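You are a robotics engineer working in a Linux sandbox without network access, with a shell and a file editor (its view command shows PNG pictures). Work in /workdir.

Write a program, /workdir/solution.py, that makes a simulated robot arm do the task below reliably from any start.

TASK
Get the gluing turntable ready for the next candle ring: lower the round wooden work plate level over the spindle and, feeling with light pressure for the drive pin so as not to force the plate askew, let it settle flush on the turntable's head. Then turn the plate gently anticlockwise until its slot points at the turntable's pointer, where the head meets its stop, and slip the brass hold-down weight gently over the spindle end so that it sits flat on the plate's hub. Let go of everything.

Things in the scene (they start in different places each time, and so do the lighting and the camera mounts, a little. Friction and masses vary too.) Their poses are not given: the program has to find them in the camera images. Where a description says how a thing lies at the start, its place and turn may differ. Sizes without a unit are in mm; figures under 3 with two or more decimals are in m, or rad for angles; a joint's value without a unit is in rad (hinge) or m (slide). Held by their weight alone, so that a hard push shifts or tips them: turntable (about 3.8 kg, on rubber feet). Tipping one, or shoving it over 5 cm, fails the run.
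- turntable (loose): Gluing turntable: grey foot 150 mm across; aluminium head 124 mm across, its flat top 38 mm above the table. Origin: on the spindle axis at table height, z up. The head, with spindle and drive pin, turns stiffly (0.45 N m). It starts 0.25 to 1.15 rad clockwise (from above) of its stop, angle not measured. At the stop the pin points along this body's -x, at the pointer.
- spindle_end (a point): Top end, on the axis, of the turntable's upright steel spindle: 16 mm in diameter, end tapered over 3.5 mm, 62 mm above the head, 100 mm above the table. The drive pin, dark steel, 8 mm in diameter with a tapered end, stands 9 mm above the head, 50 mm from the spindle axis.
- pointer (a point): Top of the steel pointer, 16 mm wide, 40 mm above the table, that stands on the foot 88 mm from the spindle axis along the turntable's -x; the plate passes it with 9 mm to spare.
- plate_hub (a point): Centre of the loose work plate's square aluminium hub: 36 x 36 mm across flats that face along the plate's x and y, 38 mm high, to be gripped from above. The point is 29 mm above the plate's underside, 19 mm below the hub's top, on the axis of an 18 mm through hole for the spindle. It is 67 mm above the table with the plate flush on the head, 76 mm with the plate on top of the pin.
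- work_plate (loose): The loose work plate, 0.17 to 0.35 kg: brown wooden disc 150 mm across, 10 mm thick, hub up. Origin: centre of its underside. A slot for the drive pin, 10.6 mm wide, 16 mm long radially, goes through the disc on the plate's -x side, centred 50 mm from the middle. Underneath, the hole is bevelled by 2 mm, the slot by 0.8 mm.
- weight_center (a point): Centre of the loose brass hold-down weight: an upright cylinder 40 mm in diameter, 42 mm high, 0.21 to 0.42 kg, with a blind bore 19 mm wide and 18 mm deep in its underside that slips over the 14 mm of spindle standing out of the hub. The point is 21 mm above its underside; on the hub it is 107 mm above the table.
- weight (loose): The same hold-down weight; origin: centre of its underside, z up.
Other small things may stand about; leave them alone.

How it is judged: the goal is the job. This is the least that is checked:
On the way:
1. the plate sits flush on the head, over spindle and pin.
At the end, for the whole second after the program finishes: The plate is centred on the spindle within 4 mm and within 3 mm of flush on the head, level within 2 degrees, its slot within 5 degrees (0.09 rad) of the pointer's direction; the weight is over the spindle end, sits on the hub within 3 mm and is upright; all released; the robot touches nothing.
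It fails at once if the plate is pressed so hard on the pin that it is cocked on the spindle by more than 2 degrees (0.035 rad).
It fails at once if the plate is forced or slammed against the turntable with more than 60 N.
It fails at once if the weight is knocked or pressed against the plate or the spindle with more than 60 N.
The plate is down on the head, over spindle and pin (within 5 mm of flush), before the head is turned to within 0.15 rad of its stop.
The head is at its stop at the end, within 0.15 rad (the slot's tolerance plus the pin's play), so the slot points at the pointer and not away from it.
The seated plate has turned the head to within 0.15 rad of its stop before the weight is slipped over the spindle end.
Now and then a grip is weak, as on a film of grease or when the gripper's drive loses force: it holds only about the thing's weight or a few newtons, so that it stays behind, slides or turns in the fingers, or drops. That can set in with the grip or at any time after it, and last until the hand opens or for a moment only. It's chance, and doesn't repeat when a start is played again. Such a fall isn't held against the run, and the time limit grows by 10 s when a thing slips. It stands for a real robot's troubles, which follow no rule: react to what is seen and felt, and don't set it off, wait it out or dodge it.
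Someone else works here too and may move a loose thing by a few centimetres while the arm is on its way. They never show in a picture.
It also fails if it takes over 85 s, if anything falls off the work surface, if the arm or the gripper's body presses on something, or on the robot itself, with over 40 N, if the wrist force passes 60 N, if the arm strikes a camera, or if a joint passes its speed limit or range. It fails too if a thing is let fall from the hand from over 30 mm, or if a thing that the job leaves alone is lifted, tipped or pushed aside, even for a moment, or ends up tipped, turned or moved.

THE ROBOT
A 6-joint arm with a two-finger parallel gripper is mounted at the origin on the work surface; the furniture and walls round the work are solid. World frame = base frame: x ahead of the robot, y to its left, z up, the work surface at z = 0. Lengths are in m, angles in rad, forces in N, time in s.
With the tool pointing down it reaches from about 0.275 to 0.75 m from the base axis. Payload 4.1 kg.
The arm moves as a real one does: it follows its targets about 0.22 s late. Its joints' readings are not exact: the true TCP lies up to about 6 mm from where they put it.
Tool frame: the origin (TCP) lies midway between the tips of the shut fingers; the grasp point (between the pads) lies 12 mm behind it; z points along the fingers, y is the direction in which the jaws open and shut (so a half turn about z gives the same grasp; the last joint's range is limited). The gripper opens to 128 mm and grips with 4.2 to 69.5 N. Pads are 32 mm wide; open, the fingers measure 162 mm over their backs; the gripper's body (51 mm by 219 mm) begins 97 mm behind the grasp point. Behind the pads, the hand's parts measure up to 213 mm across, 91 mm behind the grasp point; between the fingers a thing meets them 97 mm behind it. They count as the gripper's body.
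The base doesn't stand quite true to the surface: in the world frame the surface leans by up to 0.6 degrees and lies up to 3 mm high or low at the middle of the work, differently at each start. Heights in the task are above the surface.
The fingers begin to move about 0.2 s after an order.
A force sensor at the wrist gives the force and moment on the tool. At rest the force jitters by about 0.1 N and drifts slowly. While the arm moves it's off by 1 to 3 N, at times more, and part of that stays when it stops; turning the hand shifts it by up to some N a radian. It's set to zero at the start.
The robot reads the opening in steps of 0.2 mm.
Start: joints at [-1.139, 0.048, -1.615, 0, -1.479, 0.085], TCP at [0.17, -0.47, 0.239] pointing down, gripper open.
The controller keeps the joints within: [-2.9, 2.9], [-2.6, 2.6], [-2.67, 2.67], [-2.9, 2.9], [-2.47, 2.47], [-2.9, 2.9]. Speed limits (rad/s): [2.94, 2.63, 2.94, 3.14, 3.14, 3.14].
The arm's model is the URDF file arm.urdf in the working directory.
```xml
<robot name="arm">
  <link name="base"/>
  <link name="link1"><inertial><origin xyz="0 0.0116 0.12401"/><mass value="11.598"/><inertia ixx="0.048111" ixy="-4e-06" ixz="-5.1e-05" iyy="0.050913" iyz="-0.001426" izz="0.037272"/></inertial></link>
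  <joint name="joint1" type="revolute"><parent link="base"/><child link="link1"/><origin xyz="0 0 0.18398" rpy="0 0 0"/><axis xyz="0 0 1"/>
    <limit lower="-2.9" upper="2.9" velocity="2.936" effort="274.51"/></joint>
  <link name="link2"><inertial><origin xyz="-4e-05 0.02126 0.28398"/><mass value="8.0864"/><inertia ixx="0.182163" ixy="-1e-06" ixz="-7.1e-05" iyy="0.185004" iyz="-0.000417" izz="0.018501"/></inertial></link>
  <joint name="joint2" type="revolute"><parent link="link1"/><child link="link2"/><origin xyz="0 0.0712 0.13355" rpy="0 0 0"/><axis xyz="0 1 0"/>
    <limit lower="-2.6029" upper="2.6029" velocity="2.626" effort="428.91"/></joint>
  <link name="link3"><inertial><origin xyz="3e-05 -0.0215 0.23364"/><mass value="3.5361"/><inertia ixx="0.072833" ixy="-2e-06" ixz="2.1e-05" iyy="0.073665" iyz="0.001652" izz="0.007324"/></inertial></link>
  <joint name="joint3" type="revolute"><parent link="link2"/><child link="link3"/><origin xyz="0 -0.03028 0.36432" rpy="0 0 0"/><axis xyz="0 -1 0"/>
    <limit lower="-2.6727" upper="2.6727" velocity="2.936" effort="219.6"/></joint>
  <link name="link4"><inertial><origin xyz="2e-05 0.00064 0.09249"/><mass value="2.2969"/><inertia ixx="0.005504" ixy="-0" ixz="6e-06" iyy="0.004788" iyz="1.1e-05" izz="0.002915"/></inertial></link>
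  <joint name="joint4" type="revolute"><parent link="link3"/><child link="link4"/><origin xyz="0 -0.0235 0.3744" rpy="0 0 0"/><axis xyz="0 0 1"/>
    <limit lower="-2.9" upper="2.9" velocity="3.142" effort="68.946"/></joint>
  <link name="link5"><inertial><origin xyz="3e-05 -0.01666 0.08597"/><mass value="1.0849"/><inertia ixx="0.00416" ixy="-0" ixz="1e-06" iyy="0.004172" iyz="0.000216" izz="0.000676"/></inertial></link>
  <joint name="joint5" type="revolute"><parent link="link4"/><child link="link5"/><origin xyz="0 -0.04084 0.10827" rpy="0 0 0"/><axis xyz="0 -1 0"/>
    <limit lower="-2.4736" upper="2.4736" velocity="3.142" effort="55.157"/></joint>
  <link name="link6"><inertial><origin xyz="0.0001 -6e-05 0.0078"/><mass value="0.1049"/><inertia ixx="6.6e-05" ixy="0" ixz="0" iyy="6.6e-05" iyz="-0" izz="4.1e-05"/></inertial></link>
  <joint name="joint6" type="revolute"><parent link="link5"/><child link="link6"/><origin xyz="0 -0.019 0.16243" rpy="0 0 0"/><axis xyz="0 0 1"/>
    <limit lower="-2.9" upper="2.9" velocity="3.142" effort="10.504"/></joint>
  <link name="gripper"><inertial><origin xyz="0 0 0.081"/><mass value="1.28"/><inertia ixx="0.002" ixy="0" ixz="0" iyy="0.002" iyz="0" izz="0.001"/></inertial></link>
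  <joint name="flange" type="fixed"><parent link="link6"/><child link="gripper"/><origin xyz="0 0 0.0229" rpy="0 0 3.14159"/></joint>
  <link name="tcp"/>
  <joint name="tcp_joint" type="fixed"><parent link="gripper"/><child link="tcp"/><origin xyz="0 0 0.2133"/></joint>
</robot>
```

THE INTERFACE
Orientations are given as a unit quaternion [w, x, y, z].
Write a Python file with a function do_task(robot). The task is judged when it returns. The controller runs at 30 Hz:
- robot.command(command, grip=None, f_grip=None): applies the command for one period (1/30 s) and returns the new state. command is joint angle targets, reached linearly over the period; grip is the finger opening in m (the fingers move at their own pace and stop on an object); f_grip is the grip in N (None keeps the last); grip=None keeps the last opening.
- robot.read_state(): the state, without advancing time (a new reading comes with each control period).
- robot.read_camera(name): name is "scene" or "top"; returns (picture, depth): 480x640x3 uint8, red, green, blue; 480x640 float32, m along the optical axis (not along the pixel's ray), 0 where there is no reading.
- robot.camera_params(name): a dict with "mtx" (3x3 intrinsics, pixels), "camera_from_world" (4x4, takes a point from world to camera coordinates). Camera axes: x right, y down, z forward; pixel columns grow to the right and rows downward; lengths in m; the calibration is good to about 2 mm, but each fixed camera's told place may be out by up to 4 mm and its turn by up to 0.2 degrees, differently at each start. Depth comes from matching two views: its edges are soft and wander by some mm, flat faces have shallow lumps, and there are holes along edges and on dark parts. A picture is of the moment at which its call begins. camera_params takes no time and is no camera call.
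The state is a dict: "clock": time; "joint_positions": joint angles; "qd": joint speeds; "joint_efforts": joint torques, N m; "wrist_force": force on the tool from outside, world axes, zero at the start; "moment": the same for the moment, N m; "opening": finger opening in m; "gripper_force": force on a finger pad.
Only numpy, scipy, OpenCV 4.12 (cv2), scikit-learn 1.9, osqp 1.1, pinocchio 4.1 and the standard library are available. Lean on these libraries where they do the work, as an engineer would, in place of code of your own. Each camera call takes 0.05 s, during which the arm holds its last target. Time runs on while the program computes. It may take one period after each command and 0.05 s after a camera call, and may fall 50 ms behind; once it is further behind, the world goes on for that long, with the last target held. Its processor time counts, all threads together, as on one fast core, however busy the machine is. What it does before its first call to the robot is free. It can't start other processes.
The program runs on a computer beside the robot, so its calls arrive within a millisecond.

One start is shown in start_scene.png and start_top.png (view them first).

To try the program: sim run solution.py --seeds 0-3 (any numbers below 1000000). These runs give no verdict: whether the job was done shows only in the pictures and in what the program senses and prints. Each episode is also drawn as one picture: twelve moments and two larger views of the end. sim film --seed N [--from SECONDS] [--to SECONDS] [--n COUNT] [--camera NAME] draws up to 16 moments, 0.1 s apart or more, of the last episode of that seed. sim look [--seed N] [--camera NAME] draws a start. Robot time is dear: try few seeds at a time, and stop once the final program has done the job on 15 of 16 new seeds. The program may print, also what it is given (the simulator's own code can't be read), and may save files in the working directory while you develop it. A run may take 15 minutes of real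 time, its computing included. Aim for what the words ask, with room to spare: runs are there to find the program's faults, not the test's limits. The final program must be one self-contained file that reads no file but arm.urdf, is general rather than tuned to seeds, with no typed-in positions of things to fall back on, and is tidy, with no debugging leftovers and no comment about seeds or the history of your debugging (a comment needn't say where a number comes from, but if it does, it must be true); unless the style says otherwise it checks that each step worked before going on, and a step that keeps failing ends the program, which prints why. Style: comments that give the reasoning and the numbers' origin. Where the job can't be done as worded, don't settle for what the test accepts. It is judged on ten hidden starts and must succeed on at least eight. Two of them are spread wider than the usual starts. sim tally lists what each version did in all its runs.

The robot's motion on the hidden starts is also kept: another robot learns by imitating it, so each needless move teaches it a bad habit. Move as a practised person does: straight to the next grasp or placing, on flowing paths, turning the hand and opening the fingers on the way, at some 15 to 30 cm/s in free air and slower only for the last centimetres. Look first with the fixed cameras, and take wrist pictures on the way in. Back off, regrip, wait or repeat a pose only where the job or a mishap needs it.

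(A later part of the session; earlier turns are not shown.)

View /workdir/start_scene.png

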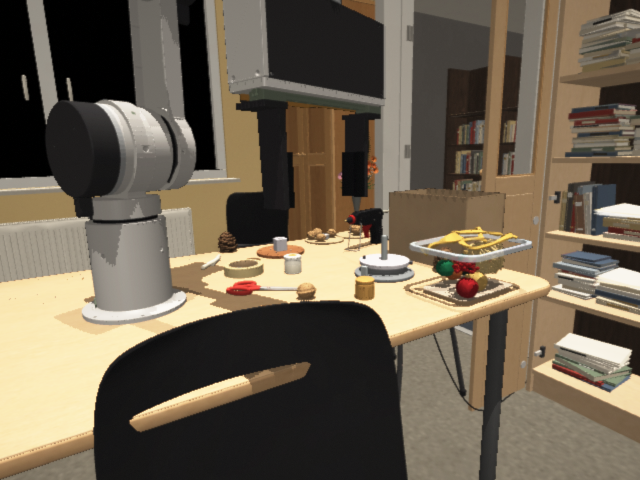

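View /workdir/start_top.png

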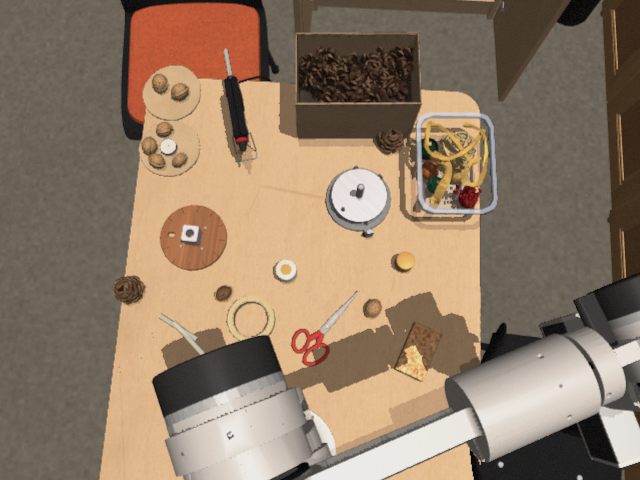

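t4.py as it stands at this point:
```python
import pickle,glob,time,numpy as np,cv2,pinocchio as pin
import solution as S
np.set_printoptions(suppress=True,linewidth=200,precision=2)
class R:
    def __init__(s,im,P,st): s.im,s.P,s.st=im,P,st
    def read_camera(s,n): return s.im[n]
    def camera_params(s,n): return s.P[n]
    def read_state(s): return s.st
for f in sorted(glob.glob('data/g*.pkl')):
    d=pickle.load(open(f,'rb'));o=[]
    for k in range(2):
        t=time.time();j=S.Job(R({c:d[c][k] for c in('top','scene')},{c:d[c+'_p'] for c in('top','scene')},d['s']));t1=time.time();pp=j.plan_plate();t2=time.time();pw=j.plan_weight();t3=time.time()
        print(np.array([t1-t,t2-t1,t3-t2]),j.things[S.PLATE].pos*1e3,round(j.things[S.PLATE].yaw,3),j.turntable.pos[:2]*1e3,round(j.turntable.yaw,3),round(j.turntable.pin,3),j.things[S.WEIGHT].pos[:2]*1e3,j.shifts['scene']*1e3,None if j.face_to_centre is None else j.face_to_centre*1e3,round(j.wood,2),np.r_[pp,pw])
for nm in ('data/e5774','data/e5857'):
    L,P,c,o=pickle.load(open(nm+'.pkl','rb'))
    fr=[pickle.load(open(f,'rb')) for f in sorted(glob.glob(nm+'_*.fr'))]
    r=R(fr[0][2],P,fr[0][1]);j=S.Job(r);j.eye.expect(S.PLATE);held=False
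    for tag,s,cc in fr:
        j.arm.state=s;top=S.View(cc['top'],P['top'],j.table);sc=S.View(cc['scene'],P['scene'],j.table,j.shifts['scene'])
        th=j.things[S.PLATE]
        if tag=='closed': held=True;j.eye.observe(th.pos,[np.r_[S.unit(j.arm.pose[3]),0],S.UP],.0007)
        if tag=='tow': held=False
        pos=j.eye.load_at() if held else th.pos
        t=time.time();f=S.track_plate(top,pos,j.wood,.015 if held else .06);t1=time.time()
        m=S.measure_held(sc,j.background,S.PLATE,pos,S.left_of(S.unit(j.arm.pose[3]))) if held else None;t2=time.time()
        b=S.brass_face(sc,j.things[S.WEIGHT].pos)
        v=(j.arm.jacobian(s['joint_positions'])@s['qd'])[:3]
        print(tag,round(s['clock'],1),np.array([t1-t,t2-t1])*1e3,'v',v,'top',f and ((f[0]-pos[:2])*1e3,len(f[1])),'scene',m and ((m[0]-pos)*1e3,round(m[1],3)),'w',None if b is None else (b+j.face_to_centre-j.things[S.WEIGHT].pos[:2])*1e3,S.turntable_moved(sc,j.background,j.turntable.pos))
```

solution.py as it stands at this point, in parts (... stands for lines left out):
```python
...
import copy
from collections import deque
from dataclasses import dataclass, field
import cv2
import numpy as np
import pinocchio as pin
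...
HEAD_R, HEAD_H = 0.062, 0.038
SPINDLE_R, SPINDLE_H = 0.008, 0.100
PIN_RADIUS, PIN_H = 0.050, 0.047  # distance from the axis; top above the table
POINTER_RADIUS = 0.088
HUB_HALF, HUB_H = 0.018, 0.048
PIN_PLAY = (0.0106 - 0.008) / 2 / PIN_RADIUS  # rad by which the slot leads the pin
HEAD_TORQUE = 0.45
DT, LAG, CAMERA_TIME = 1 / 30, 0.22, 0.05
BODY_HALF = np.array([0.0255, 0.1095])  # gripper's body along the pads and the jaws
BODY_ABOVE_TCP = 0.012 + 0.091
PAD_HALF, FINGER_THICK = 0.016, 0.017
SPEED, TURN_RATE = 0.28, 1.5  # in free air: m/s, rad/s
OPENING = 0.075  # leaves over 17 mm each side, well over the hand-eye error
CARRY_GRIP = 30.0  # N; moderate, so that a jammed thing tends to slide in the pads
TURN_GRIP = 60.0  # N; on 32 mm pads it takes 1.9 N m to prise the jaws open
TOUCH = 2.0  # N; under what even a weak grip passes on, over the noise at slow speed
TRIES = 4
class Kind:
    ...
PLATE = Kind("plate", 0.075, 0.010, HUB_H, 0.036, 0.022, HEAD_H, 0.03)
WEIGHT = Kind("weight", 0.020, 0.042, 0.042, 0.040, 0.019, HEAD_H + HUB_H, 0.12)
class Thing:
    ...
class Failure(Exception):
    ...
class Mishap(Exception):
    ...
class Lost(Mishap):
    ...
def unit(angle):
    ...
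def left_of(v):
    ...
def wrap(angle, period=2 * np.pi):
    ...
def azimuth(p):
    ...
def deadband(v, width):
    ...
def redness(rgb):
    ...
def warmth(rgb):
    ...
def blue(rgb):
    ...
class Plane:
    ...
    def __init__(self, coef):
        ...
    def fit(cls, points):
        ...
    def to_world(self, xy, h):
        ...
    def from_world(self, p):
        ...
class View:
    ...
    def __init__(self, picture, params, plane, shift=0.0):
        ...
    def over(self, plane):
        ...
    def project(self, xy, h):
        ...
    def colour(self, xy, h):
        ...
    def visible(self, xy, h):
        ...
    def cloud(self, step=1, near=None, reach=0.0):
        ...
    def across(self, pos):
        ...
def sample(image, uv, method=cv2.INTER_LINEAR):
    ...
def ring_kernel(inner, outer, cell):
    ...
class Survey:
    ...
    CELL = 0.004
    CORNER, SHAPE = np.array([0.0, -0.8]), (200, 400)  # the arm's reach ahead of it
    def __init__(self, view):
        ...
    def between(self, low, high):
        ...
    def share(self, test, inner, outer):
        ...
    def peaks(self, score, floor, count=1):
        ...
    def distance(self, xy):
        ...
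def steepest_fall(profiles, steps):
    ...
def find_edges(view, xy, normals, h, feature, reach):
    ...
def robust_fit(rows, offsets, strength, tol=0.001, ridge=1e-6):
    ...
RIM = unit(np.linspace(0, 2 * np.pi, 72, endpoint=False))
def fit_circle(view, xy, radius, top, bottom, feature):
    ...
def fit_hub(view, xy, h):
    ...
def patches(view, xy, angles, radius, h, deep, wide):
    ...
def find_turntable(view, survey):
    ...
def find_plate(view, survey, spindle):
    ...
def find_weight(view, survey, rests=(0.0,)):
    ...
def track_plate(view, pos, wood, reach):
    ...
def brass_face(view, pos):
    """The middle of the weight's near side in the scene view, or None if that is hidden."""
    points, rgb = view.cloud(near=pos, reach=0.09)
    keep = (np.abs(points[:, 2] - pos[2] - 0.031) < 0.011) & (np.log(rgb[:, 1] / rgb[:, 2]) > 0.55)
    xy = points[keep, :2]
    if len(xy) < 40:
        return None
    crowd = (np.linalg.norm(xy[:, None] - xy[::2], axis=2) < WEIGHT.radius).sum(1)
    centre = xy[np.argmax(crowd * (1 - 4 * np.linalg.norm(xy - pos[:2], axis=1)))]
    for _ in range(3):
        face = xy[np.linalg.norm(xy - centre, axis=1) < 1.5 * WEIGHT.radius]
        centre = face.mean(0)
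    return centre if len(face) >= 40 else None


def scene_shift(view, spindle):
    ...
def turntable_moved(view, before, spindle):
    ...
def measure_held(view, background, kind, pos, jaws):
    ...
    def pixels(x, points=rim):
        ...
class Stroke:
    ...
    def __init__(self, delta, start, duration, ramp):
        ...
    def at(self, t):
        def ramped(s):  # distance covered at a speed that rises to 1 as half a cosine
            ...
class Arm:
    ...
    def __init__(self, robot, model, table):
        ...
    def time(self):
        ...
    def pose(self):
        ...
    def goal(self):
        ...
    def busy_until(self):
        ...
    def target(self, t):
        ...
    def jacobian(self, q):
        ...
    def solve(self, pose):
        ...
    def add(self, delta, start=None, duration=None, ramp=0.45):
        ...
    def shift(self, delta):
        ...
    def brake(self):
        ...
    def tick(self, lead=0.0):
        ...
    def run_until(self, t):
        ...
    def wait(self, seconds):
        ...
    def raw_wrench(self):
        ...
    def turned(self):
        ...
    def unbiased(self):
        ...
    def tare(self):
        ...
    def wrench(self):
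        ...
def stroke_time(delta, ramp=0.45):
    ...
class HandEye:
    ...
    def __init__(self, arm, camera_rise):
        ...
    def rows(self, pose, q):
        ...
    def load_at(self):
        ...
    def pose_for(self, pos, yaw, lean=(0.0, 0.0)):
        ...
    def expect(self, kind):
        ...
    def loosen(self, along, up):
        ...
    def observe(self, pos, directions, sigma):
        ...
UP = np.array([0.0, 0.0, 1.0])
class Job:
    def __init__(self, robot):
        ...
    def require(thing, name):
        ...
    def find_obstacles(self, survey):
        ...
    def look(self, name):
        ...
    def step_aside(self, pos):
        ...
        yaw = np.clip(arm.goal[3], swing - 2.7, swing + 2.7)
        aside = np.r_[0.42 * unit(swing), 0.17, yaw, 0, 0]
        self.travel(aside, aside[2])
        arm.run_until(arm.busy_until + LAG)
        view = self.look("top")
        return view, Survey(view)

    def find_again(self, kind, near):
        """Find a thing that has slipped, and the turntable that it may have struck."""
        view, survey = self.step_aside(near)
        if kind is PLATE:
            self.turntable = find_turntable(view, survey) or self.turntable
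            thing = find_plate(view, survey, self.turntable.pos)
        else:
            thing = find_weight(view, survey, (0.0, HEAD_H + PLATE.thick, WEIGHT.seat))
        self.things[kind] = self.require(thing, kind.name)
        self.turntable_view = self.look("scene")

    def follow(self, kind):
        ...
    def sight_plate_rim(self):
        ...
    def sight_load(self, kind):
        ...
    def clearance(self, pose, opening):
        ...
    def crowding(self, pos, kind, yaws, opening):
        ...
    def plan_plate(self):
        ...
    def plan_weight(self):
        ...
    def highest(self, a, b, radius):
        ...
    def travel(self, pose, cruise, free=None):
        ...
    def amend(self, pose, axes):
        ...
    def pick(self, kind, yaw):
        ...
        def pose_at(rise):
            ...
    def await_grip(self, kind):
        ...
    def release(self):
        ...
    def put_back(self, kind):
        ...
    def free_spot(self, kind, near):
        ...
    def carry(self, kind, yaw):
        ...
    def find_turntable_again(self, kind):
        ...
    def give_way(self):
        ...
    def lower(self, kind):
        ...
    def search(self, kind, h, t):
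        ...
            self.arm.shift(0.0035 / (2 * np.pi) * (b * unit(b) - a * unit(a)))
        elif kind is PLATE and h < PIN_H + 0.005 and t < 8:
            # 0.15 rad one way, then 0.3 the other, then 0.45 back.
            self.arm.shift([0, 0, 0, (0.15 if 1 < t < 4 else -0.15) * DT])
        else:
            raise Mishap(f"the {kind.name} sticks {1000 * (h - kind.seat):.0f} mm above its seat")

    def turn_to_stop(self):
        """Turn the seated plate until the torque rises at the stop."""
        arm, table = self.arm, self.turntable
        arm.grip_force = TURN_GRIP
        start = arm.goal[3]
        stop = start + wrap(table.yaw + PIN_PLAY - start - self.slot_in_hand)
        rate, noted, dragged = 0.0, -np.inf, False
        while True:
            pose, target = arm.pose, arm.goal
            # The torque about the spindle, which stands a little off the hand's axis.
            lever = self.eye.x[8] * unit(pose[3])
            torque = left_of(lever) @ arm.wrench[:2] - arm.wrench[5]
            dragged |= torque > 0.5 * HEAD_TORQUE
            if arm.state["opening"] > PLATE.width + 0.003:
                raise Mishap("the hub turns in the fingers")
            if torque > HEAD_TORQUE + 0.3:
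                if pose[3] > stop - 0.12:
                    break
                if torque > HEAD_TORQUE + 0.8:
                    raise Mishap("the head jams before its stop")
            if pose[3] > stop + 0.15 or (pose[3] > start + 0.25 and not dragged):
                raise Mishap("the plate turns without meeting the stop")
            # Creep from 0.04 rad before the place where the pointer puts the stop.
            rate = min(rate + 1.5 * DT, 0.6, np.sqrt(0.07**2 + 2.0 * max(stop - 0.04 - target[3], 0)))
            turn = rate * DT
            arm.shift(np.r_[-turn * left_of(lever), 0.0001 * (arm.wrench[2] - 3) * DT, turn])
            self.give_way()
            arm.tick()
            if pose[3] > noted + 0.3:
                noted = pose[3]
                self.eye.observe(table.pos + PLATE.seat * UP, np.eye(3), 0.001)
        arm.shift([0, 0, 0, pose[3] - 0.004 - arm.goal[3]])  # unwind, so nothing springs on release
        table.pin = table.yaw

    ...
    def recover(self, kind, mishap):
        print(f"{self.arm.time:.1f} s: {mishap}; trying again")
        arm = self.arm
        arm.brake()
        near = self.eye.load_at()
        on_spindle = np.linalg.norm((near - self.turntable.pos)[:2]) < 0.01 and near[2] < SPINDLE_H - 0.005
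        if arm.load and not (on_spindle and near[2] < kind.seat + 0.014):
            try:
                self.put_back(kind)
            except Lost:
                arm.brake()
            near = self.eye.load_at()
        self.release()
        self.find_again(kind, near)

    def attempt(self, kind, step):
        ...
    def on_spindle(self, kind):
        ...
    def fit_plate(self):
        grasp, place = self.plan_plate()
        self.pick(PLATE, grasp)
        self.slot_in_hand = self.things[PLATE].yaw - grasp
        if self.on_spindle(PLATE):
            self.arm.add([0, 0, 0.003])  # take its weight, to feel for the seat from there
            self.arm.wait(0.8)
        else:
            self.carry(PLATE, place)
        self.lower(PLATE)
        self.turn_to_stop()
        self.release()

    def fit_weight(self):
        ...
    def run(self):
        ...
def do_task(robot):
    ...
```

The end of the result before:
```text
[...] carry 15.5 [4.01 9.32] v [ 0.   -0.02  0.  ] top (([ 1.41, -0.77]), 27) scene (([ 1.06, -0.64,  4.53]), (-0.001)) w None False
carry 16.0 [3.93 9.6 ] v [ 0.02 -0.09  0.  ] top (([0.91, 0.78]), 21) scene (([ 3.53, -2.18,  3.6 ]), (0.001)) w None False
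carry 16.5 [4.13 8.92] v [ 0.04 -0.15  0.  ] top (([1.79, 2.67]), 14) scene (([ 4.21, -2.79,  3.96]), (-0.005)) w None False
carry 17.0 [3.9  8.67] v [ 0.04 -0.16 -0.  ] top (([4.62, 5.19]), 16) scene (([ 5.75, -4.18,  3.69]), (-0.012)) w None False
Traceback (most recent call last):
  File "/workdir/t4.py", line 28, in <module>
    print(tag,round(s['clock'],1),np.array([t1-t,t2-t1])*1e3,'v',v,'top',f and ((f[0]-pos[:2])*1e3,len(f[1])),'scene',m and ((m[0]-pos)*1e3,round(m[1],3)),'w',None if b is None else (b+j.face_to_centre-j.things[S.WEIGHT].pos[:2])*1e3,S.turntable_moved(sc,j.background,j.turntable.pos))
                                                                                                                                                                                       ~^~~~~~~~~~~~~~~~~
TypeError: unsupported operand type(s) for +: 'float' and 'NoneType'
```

```bash
cd /workdir; sed -i 's/None if b is None else (b+j.face_to_centre-j.things\[S.WEIGHT\].pos\[:2\])/None if b is None else (b-j.things[S.WEIGHT].pos[:2])/' t4.py; python t4.py | sed 's/np.float64//g;s/array//g' | tail -n +54; cat > t5.py <<'E'
exec(open('t4.py').read().split("for f in sorted")[0])
T=[]
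for f in sorted(glob.glob('data/g*.pkl')):
    d=pickle.load(open(f,'rb'));j=S.Job(R({c:d[c][0] for c in('top','scene')},{c:d[c+'_p'] for c in('top','scene')},d['s']))
    v=j.background;w=j.things[S.WEIGHT].pos;u=v.project(w[:2],.025)[0].astype(int);s=np.s_[u[1]-22:u[1]+22,u[0]-25:u[0]+25]
    im=v.rgb[s];y=np.log((im[...,1]+4.)/(im[...,2]+4.));dd=v.depth[s];z=v.project(w[:2],.025)[1]
    dm=cv2.applyColorMap(np.clip((dd-z+.06)/.12*255,0,255).astype(np.uint8),cv2.COLORMAP_TURBO);dm[dd==0]=0
    T.append(cv2.resize(np.hstack([im[...,::-1],cv2.applyColorMap(np.clip(y*255,0,255).astype(np.uint8),cv2.COLORMAP_TURBO),dm]),None,fx=4,fy=4,interpolation=0))
    print(y[22,25].round(2),y[5,5].round(2),end='|')
T+=[T[0]*0]*2
cv2.imwrite('a.png',np.vstack([np.hstack(T[i:i+3]) for i in range(0,18,3)]))
E
python t5.py
```

View /workdir/a.png

```text
carry 17.0 [4.28 8.17] v [ 0.04 -0.16 -0.  ] top (([4.62, 5.19]), 16) scene (([ 5.75, -4.18,  3.69]), (-0.012)) w None False
carry 17.5 [5.42 8.68] v [ 0.03 -0.11 -0.  ] top (([8.47, 4.37]), 28) scene (([ 6.  , -4.75,  5.46]), (0.016)) w [-11.53 -14.99] False
carry 18.0 [ 4.48 10.45] v [ 0.01 -0.03 -0.  ] top (([10.13,  2.75]), 22) scene (([ 4.96, -4.1 ,  5.87]), (0.02)) w [-11.57 -15.27] False
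hover 18.8 [4.43 8.37] v [ 0. -0.  0.] top (([10.34,  2.59]), 19) scene (([ 4.3 , -3.58,  5.8 ]), (0.012)) w [-12.64 -14.77] False
ins 23.2 [4.67 8.64] v [-0. -0. -0.] top (([12.33,  1.36]), 19) scene (([ 4.46, -3.72,  9.88]), (-0.021)) w [-12.67 -15.05] False
tow 30.3 [5.72 0.  ] v [-0.01 -0.03  0.01] top (([ 1.88, -1.15]), 31) scene None w None False
tow 30.9 [5.66 0.  ] v [-0.05 -0.14 -0.  ] top (([ 2.24, -1.15]), 19) scene None w None False
tow 31.5 [5.6 0. ] v [-0.08 -0.22 -0.01] top (([ 1.41, -1.37]), 9) scene None w None False
tow 32.1 [5.87 0.  ] v [-0.08 -0.21 -0.01] top (([ 1.59, -1.29]), 61) scene None w None False
tow 32.7 [5.99 0.  ] v [-0.05 -0.11 -0.01] top (([ 1.61, -1.34]), 68) scene None w None False
tow 33.3 [6.52 0.  ] v [-0.01 -0.02 -0.  ] top (([ 1.59, -1.36]), 68) scene None w None False
dw 33.9 [6.58 0.  ] v [-0.    0.   -0.07] top (([ 1.62, -1.36]), 68) scene None w None False
dw 34.5 [6.09 0.  ] v [-0.01  0.   -0.15] top (([ 1.65, -1.37]), 67) scene None w None False
dw 35.1 [6.38 0.  ] v [-0.    0.   -0.04] top (([ 1.58, -1.33]), 68) scene None w None False
watw 35.7 [5.73 0.  ] v [-0.  0. -0.] top (([ 1.56, -1.33]), 68) scene None w None False
start 0.0 [5.98 0.  ] v [-0. -0. -0.] top (([-0.12,  0.4 ]), 70) scene None w [ -8.53 -12.05] False
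app 0.6 [5.71 0.  ] v [ 0.01  0.02 -0.01] top (([-0.08,  0.45]), 67) scene None w [ -7.73 -12.09] False
app 1.1 [5.66 0.  ] v [ 0.05  0.11 -0.02] top (([-0.14,  0.43]), 69) scene None w [ -8.93 -11.56] False
app 1.6 [5.31 0.  ] v [ 0.1   0.22 -0.04] top (([-0.09,  0.49]), 67) scene None w [ -8.82 -12.88] False
app 2.0 [5.2 0. ] v [ 0.14  0.31 -0.05] top (([-0.15,  0.49]), 68) scene None w [ -8.19 -11.08] False
app 2.5 [5.26 0.  ] v [ 0.15  0.33 -0.05] top (([-0.11,  0.43]), 68) scene None w [ -8.32 -10.95] False
app 3.0 [4.24 0.  ] v [ 0.13  0.29 -0.05] top None scene None w [ -8.08 -12.16] False
app 3.5 [5.07 0.  ] v [ 0.09  0.19 -0.04] top (([0.54, 0.52]), 14) scene None w [ -7.25 -10.86] False
app 4.0 [5.27 0.  ] v [ 0.04  0.09 -0.02] top (([0.5 , 0.61]), 31) scene None w [ -9.2  -11.36] False
down 5.0 [5.37 0.  ] v [-0.   -0.   -0.06] top (([0.4 , 0.68]), 41) scene None w [ -8.88 -11.73] False
down 5.5 [4.94 0.  ] v [-0.01 -0.   -0.14] top (([0.51, 0.59]), 36) scene None w [ -8.02 -11.68] False
down 6.2 [5.84 0.  ] v [-0.01 -0.   -0.04] top (([0.34, 0.81]), 32) scene None w [ -7.64 -11.35] False
open 6.8 [5.47 0.  ] v [-0. -0. -0.] top (([0.37, 0.83]), 31) scene None w [ -8.11 -11.52] False
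closed 8.2 [ 4.03 10.33] v [-0. -0.  0.] top (([-2.68,  4.79]), 29) scene None w [ -7.31 -10.36] False
lift 10.8 [4.23 8.54] v [-0.01 -0.    0.05] top (([-2.71,  4.47]), 32) scene (([-6.79,  3.49,  0.73]), (-0.034)) w [ -7.88 -10.76] False
lift 11.3 [3.9  8.67] v [0.01 0.01 0.18] top (([-3.53,  4.26]), 32) scene (([-3.66,  1.89,  7.71]), (0.03)) w [ -8.23 -11.02] False
lift 11.8 [ 3.84 10.04] v [0.01 0.   0.07] top (([-3.73,  4.04]), 33) scene (([-3.76,  1.94,  2.75]), (0.012)) w [ -7.14 -10.87] False
lifted 12.5 [4.21 8.42] v [ 0. -0.  0.] top (([-3.77,  4.01]), 32) scene (([-4.42,  2.28, -2.2 ]), (0.042)) w [ -7.51 -11.18] False
carry 13.0 [4.62 8.9 ] v [ 0.01 -0.01  0.01] top (([-3.65,  3.94]), 31) scene (([-3.14,  1.62, -2.12]), (0.038)) w [ -9.33 -10.93] False
carry 13.5 [4.06 8.69] v [ 0.05 -0.08  0.  ] top (([-3.84,  4.19]), 30) scene (([-0.31,  0.16, -1.41]), (0.019)) w [ -8.31 -11.35] False
carry 14.0 [ 4.5  11.15] v [ 0.09 -0.13 -0.  ] top (([-4.  ,  4.71]), 23) scene (([ 1.12, -0.66, -1.21]), (0.006)) w [ -8.64 -11.2 ] False
carry 14.5 [4.79 9.76] v [ 0.09 -0.15  0.  ] top (([-4.13,  5.69]), 20) scene (([ 1.35, -0.91, -0.44]), (-0.002)) w [ -7.77 -11.24] False
carry 15.0 [ 4.33 10.19] v [ 0.06 -0.1  -0.  ] top (([-4.28,  7.15]), 18) scene (([-0.85,  0.64, -0.09]), (0.004)) w [ -7.81 -10.75] False
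carry 15.5 [4.26 9.3 ] v [ 0.02 -0.03 -0.  ] top (([-3.6 ,  7.02]), 15) scene (([-3.66,  2.92,  0.05]), (0.003)) w [ -8.16 -10.75] False
hover 16.3 [ 4.27 10.52] v [-0. -0. -0.] top (([-3.06,  6.18]), 17) scene (([-5.02,  4.03,  0.34]), (0.003)) w [ -8.08 -12.09] False
ins 19.5 [4.41 9.74] v [ 0. -0.  0.] top (([-3.89,  6.82]), 16) scene (([-4.96,  3.99,  0.46]), (0.002)) w [ -7.3  -10.93] False
tow 26.6 [6.09 0.  ] v [-0.   -0.03  0.01] top (([-2.03,  4.73]), 38) scene None w [ -7.28 -11.23] False
tow 27.2 [5.92 0.  ] v [-0.03 -0.15 -0.01] top (([-1.98,  4.68]), 24) scene None w [ -8.29 -10.82] False
tow 27.8 [5.32 0.  ] v [-0.04 -0.24 -0.01] top None scene None w [ -9.06 -11.98] False
tow 28.4 [6.09 0.  ] v [-0.05 -0.23 -0.01] top (([-2.65,  4.43]), 68) scene None w [ -7.93 -10.17] False
tow 29.0 [5.84 0.  ] v [-0.03 -0.13 -0.01] top (([-2.63,  4.45]), 68) scene None w [ -9.2  -12.09] False
tow 29.6 [6.1 0. ] v [-0.01 -0.02 -0.  ] top (([-2.67,  4.43]), 69) scene None w [ -7.37 -11.7 ] False
dw 30.2 [5.64 0.  ] v [-0.    0.   -0.07] top (([-2.69,  4.43]), 69) scene None w [ -8.53 -12.18] False
dw 30.8 [7.15 0.  ] v [-0.01  0.   -0.15] top (([-2.62,  4.46]), 69) scene None w [ -8.35 -11.27] False
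dw 31.4 [6.41 0.  ] v [-0.01  0.   -0.04] top (([-2.6 ,  4.41]), 71) scene None w None False
watw 32.0 [6.29 0.  ] v [-0.  0. -0.] top (([-2.62,  4.5 ]), 68) scene None w None False
0.62 0.02|0.62 0.28|0.6 0.19|0.52 0.2|0.69 0.0|0.56 0.25|0.57 0.04|0.23 0.22|0.59 0.05|0.59 0.29|0.64 -0.03|0.63 0.22|0.62 0.18|0.63 0.18|0.55 0.01|0.65 0.21|
```

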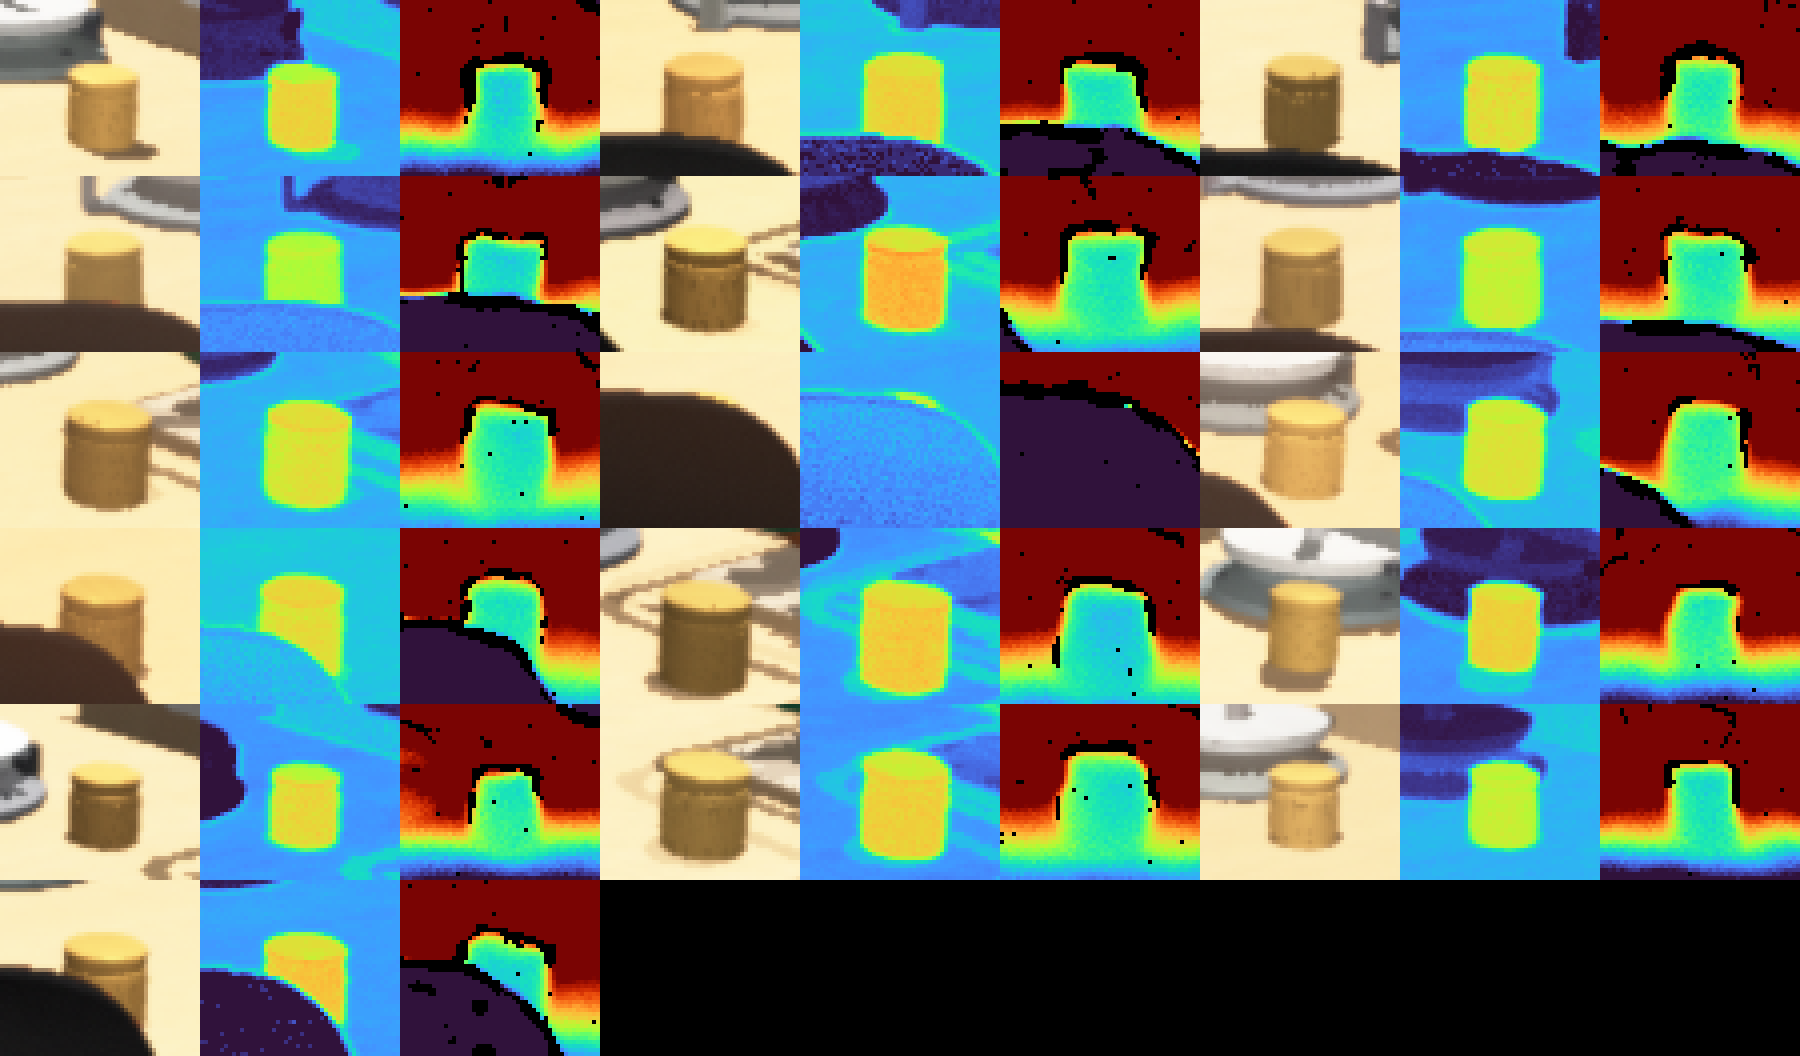

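```bash
cd /workdir; sed -i 's|rgb\[:, 2\]) > 0.55)|rgb[:, 2]) > 0.44)|' solution.py; cat > dev.py <<'E'
import sys,pickle,os,time,traceback,numpy as np,cv2
sys.path.insert(0,'/workdir')
import importlib.util
sp=importlib.util.spec_from_file_location('sol','/workdir/solution.py');S=importlib.util.module_from_spec(sp);sys.modules['sol']=S;sp.loader.exec_module(S)
np.set_printoptions(suppress=True,linewidth=200,precision=1)
INJ=open('/workdir/inject.txt').read() if os.path.exists('/workdir/inject.txt') else ''
class W:
    def __init__(s,r): s.r=r;s.L=[];s.F=[];s.job=None;s.phase='';s.t0=0;s.mem={};s.kind=None
    def read_state(s): return s.r.read_state()
    def camera_params(s,n): return s.r.camera_params(n)
    def read_camera(s,n):
        st=s.r.read_state();p=s.r.read_camera(n);s.F.append((n,s.phase,st,p[0],p[1].astype(np.float32)));return p
    def command(s,q,grip=None,f_grip=None):
        if INJ:
            env=dict(s=s,grip=grip,f_grip=f_grip,t=s.r.read_state()['clock'],S=S,np=np);exec(INJ,env);grip,f_grip=env['grip'],env['f_grip']
        st=s.r.command(q,grip=grip,f_grip=f_grip);j=s.job
        s.L.append((s.phase,np.array(q),st,j.arm.zero.copy(),j.arm.readings[-1] if j.arm.readings else np.zeros(6),j.eye.load_at()));return st
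def do_task(robot):
    w=W(robot)
    def wrapm(name):
        f=getattr(S.Job,name)
        def g(self,*a,**k):
            old=w.phase;w.phase=name;w.t0=t=self.arm.time
            if a and isinstance(a[0],S.Kind): w.kind=a[0].name
            try: return f(self,*a,**k)
            finally:
                w.phase=old;print('%s %.1f-%.1f'%(name,t,self.arm.time),'load-axis',(self.eye.load_at()-self.turntable.pos)*1e3,'d',self.eye.x[8:]*1e3)
        setattr(S.Job,name,g)
    for n in('pick','carry','lower','turn_to_stop','put_back','find_again'): wrapm(n)
    ob=S.HandEye.observe
    def o2(self,pos,dirs,sig):
        if w.phase in('carry','turn_to_stop'): print('   obs %.1f'%self.arm.time,(pos-self.load_at())*1e3,'sig',np.array(sig)*1e3)
        ob(self,pos,dirs,sig)
    S.HandEye.observe=o2
    mh=S.measure_held
    def m2(*a):
        r=mh(*a);print('   held',None if r is None else 'tilt %.3f'%r[1]);return r
    S.measure_held=m2
    j=None
    try:
        j=w.job=S.Job(w);nm='data/r%d'%(j.turntable.pos[0]*1e3)+'_%d'%(j.things[S.PLATE].pos[1]*1e3);print(nm,'sweep %.2f'%(j.turntable.yaw-j.turntable.pin));j.run();print('DONE %.1f'%j.arm.time)
        w.phase='eval';v,sv=j.step_aside(j.turntable.pos);f=S.track_plate(v,j.turntable.pos+[0,0,.038],j.wood,.03)
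        a=j.turntable.yaw+np.arange(-.4,.4,.005);r=S.redness(S.patches(v,f[0],a,.05,.048,.006,.004)).mean(1);wt=np.maximum((r.min()+np.median(r))/2-r,0);wg=S.find_weight(v,sv,(.086,))
        print('EVAL plate',(f[0]-j.turntable.pos[:2])*1e3,'slot-pointer %.3f'%(np.average(a,weights=wt)-j.turntable.yaw),'weight',wg and (wg.pos[:2]-f[0])*1e3,'top %.1f'%(1e3*np.median(sv.h[sv.distance(f[0])<.012])))
    except S.Failure as e: print('FAILURE',e)
    except Exception: traceback.print_exc()
    if j:
        pickle.dump((w.L,j.params,j.table.coef,j.shifts),open(nm+'.pkl','wb'));pickle.dump(w.F[:27],open(nm+'.frs','wb'))
E
rm -f data/e*.fr.tmp; sim run dev.py --seeds 0-3
```

```text
seed 0: ran (27.5 s, 0.15 s of it while the program computed)
  peaks (forces smoothed over 0.04 s; joint_speed as a share of its limit): {'wrist_N': 9.62, 'joint_speed': 0.61}
  printed:
    data/r577_138 sweep 0.41
    pick 0.2-4.5 load-axis [-51.4 224.7   0. ] d [ -0.8   0.  -23.3]
       obs 5.0 [ 0.6 -0.8  0. ] sig [1.1 1. ]
       obs 6.7 [5.1 6.6 0. ] sig [1.3 1. ]
       obs 7.2 [ 0.5 -0.4  0. ] sig [1.4 1. ]
       held tilt 0.019
       obs 7.5 [ 1.4 -1.2 -1.3] sig [0.8 2. ]
    carry 4.5-7.9 load-axis [  1.5  -0.  117. ] d [ -6.3   0.1 -24.8]
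    lower 7.9-12.6 load-axis [ 0.5  0.1 38.4] d [ -6.3   0.1 -24.8]
       obs 12.7 [-0.5 -0.1 -0.3] sig 1.0
       obs 13.6 [-1.1 -1.2 -0.6] sig 1.0
    turn_to_stop 12.6-15.0 load-axis [ 0.7  0.7 38.5] d [ -5.5   0.1 -24.7]
    pick 15.2-18.3 load-axis [-194.6 -139.4    0. ] d [ -0.8  -0.  -20.1]
       held tilt 0.021
       obs 20.3 [ 0.8 -0.7 -1.1] sig [0.8 2. ]
    carry 18.3-20.6 load-axis [ -0.3  -0.6 113.7] d [  0.1   0.  -19.9]
    lower 20.6-23.0 load-axis [ 0.2 -0.1 85. ] d [  0.1   0.  -19.9]
    DONE 24.1
    EVAL plate [0.1 0.9] slot-pointer 0.042 weight None top 125.2
seed 1: ran (28.17 s, 0.15 s of it while the program computed)
  peaks (forces smoothed over 0.04 s; joint_speed as a share of its limit): {'wrist_N': 10.78, 'joint_speed': 0.27}
  printed:
    data/r585_168 sweep 0.83
    pick 0.2-4.5 load-axis [-130.1  207.5    0. ] d [ -0.8   0.  -23.3]
       obs 5.0 [-3.4  4.4  0. ] sig [1. 1.]
       obs 5.7 [-1.   0.1  0. ] sig [1.3 1. ]
       obs 6.2 [-1.   2.5  0. ] sig [2.5 1. ]
       held tilt -0.001
       obs 6.5 [-0.2  0.1 -0.3] sig [0.8 2. ]
    carry 4.5-6.9 load-axis [ -0.2   0.8 116.2] d [ -3.    0.  -23.6]
    lower 6.9-11.7 load-axis [ 0.2 -0.1 38.2] d [ -3.    0.  -23.6]
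       obs 11.7 [-0.1  0.2 -0.2] sig 1.0
       obs 12.6 [-0.7 -1.4 -0.2] sig 1.0
       obs 13.2 [-0.1 -1.4 -0.1] sig 1.0
    turn_to_stop 11.7-15.3 load-axis [-0.3  0.9 38.1] d [ -3.9   0.  -24.3]
    pick 15.6-18.8 load-axis [-203.8 -193.6    0. ] d [ -0.8  -0.  -20.1]
       held tilt 0.010
       obs 20.9 [-0.2  0.1  0.5] sig [0.8 2. ]
    carry 18.8-21.2 load-axis [ -0.6  -0.4 115.1] d [ -0.9  -0.  -20.2]
    lower 21.2-23.6 load-axis [ 0.2  0.  85.2] d [ -0.9  -0.  -20.2]
    DONE 24.7
    EVAL plate [-0.3  1.2] slot-pointer 0.097 weight None top 129.1
seed 2: ran (27.52 s, 0.09 s of it while the program computed)
  peaks (forces smoothed over 0.04 s; joint_speed as a share of its limit): {'wrist_N': 13.04, 'joint_speed': 0.27}; upsets: ['work_plate was moved 19 mm at 3.4 s']
  printed:
    data/r592_248 sweep 0.61
    pick 0.2-5.1 load-axis [-89.4 247.6   0. ] d [ -0.4  -0.  -23.2]
       obs 5.6 [0.4 3.  0. ] sig [1.6 1. ]
       obs 6.6 [0. 2. 0.] sig [2.5 1. ]
       obs 7.1 [0.3 1.4 0. ] sig [5.3 1.2]
       held tilt -0.003
       obs 7.4 [-0.5  0.4 -4.5] sig [0.8 2. ]
    carry 5.1-7.8 load-axis [ -0.4   1.1 113.7] d [ -3.7   0.  -27.2]
    lower 7.8-13.0 load-axis [ 0.1  0.  35.1] d [ -3.7   0.  -27.2]
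       obs 13.0 [-0.1 -0.   2.9] sig 1.0
       obs 13.9 [-0.6 -0.8  0.5] sig 1.0
       obs 14.7 [-0.1 -1.   0.3] sig 1.0
    turn_to_stop 13.0-15.3 load-axis [-0.1  0.6 37.8] d [ -5.4   0.  -25.1]
    pick 15.6-18.5 load-axis [ -70.2 -189.8    0. ] d [ -0.7  -0.  -20.2]
       held tilt 0.011
       obs 20.3 [-1.3  1.  -2.7] sig [0.8 2. ]
    carry 18.5-20.7 load-axis [ -1.4  -0.  113.5] d [ -1.8   0.  -21. ]
    lower 20.7-23.0 load-axis [ 0.1 -0.1 85. ] d [ -1.8   0.  -21. ]
    DONE 24.1
    EVAL plate [0.8 0.4] slot-pointer 0.027 weight None top 125.6
seed 3: ran (29.39 s, 0.16 s of it while the program computed)
  peaks (forces smoothed over 0.04 s; joint_speed as a share of its limit): {'wrist_N': 12.95, 'joint_speed': 0.28}; upsets: ['work_plate was moved 25 mm at 2.6 s']
  printed:
    data/r586_272 sweep 1.04
    pick 0.2-5.3 load-axis [-107.6  400.2    0. ] d [ -0.   -0.  -23.1]
       obs 5.8 [ 0.1 -0.2  0. ] sig [1. 1.]
       obs 7.1 [ 1.  -0.7  0. ] sig [1.9 1.3]
       obs 7.6 [ 0.6 -0.   0. ] sig [4.5 1.1]
       held tilt -0.009
       obs 7.9 [-0.1  0.1 -0.6] sig [0.8 2. ]
    carry 5.3-8.2 load-axis [ -0.1   0.7 116.2] d [  0.8   0.  -23.1]
    lower 8.2-13.2 load-axis [ 0.   0.5 37.3] d [  0.8   0.  -23.1]
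       obs 13.2 [-0.  -0.5  0.7] sig 1.0
       obs 14.1 [-1.3 -1.6 -0. ] sig 1.0
       obs 14.6 [-0.2 -1.1 -0.2] sig 1.0
       obs 15.2 [ 0.4 -0.4 -0.1] sig 1.0
    turn_to_stop 13.2-17.0 load-axis [-0.7  0.2 38.2] d [ -3.4  -0.1 -23.4]
    pick 17.3-20.2 load-axis [-205.2 -101.7    0. ] d [ -0.7  -0.  -20.1]
       held tilt 0.007
       obs 22.2 [-1.6  1.4 -0.8] sig [0.8 2. ]
    carry 20.2-22.6 load-axis [ -1.6   0.6 113.9] d [ -2.4  -0.  -20.7]
    lower 22.6-24.9 load-axis [ 0.1 -0.  85.7] d [ -2.4  -0.  -20.7]
    DONE 25.9
    EVAL plate [0.3 1. ] slot-pointer 0.083 weight None top 124.5
seed 0 drawn, picture: /workdir/pics/film_25_0.png
seed 1 drawn, picture: /workdir/pics/film_25_1.png
seed 2 drawn, picture: /workdir/pics/film_25_2.png
seed 3 drawn, picture: /workdir/pics/film_25_3.png
4 run
```

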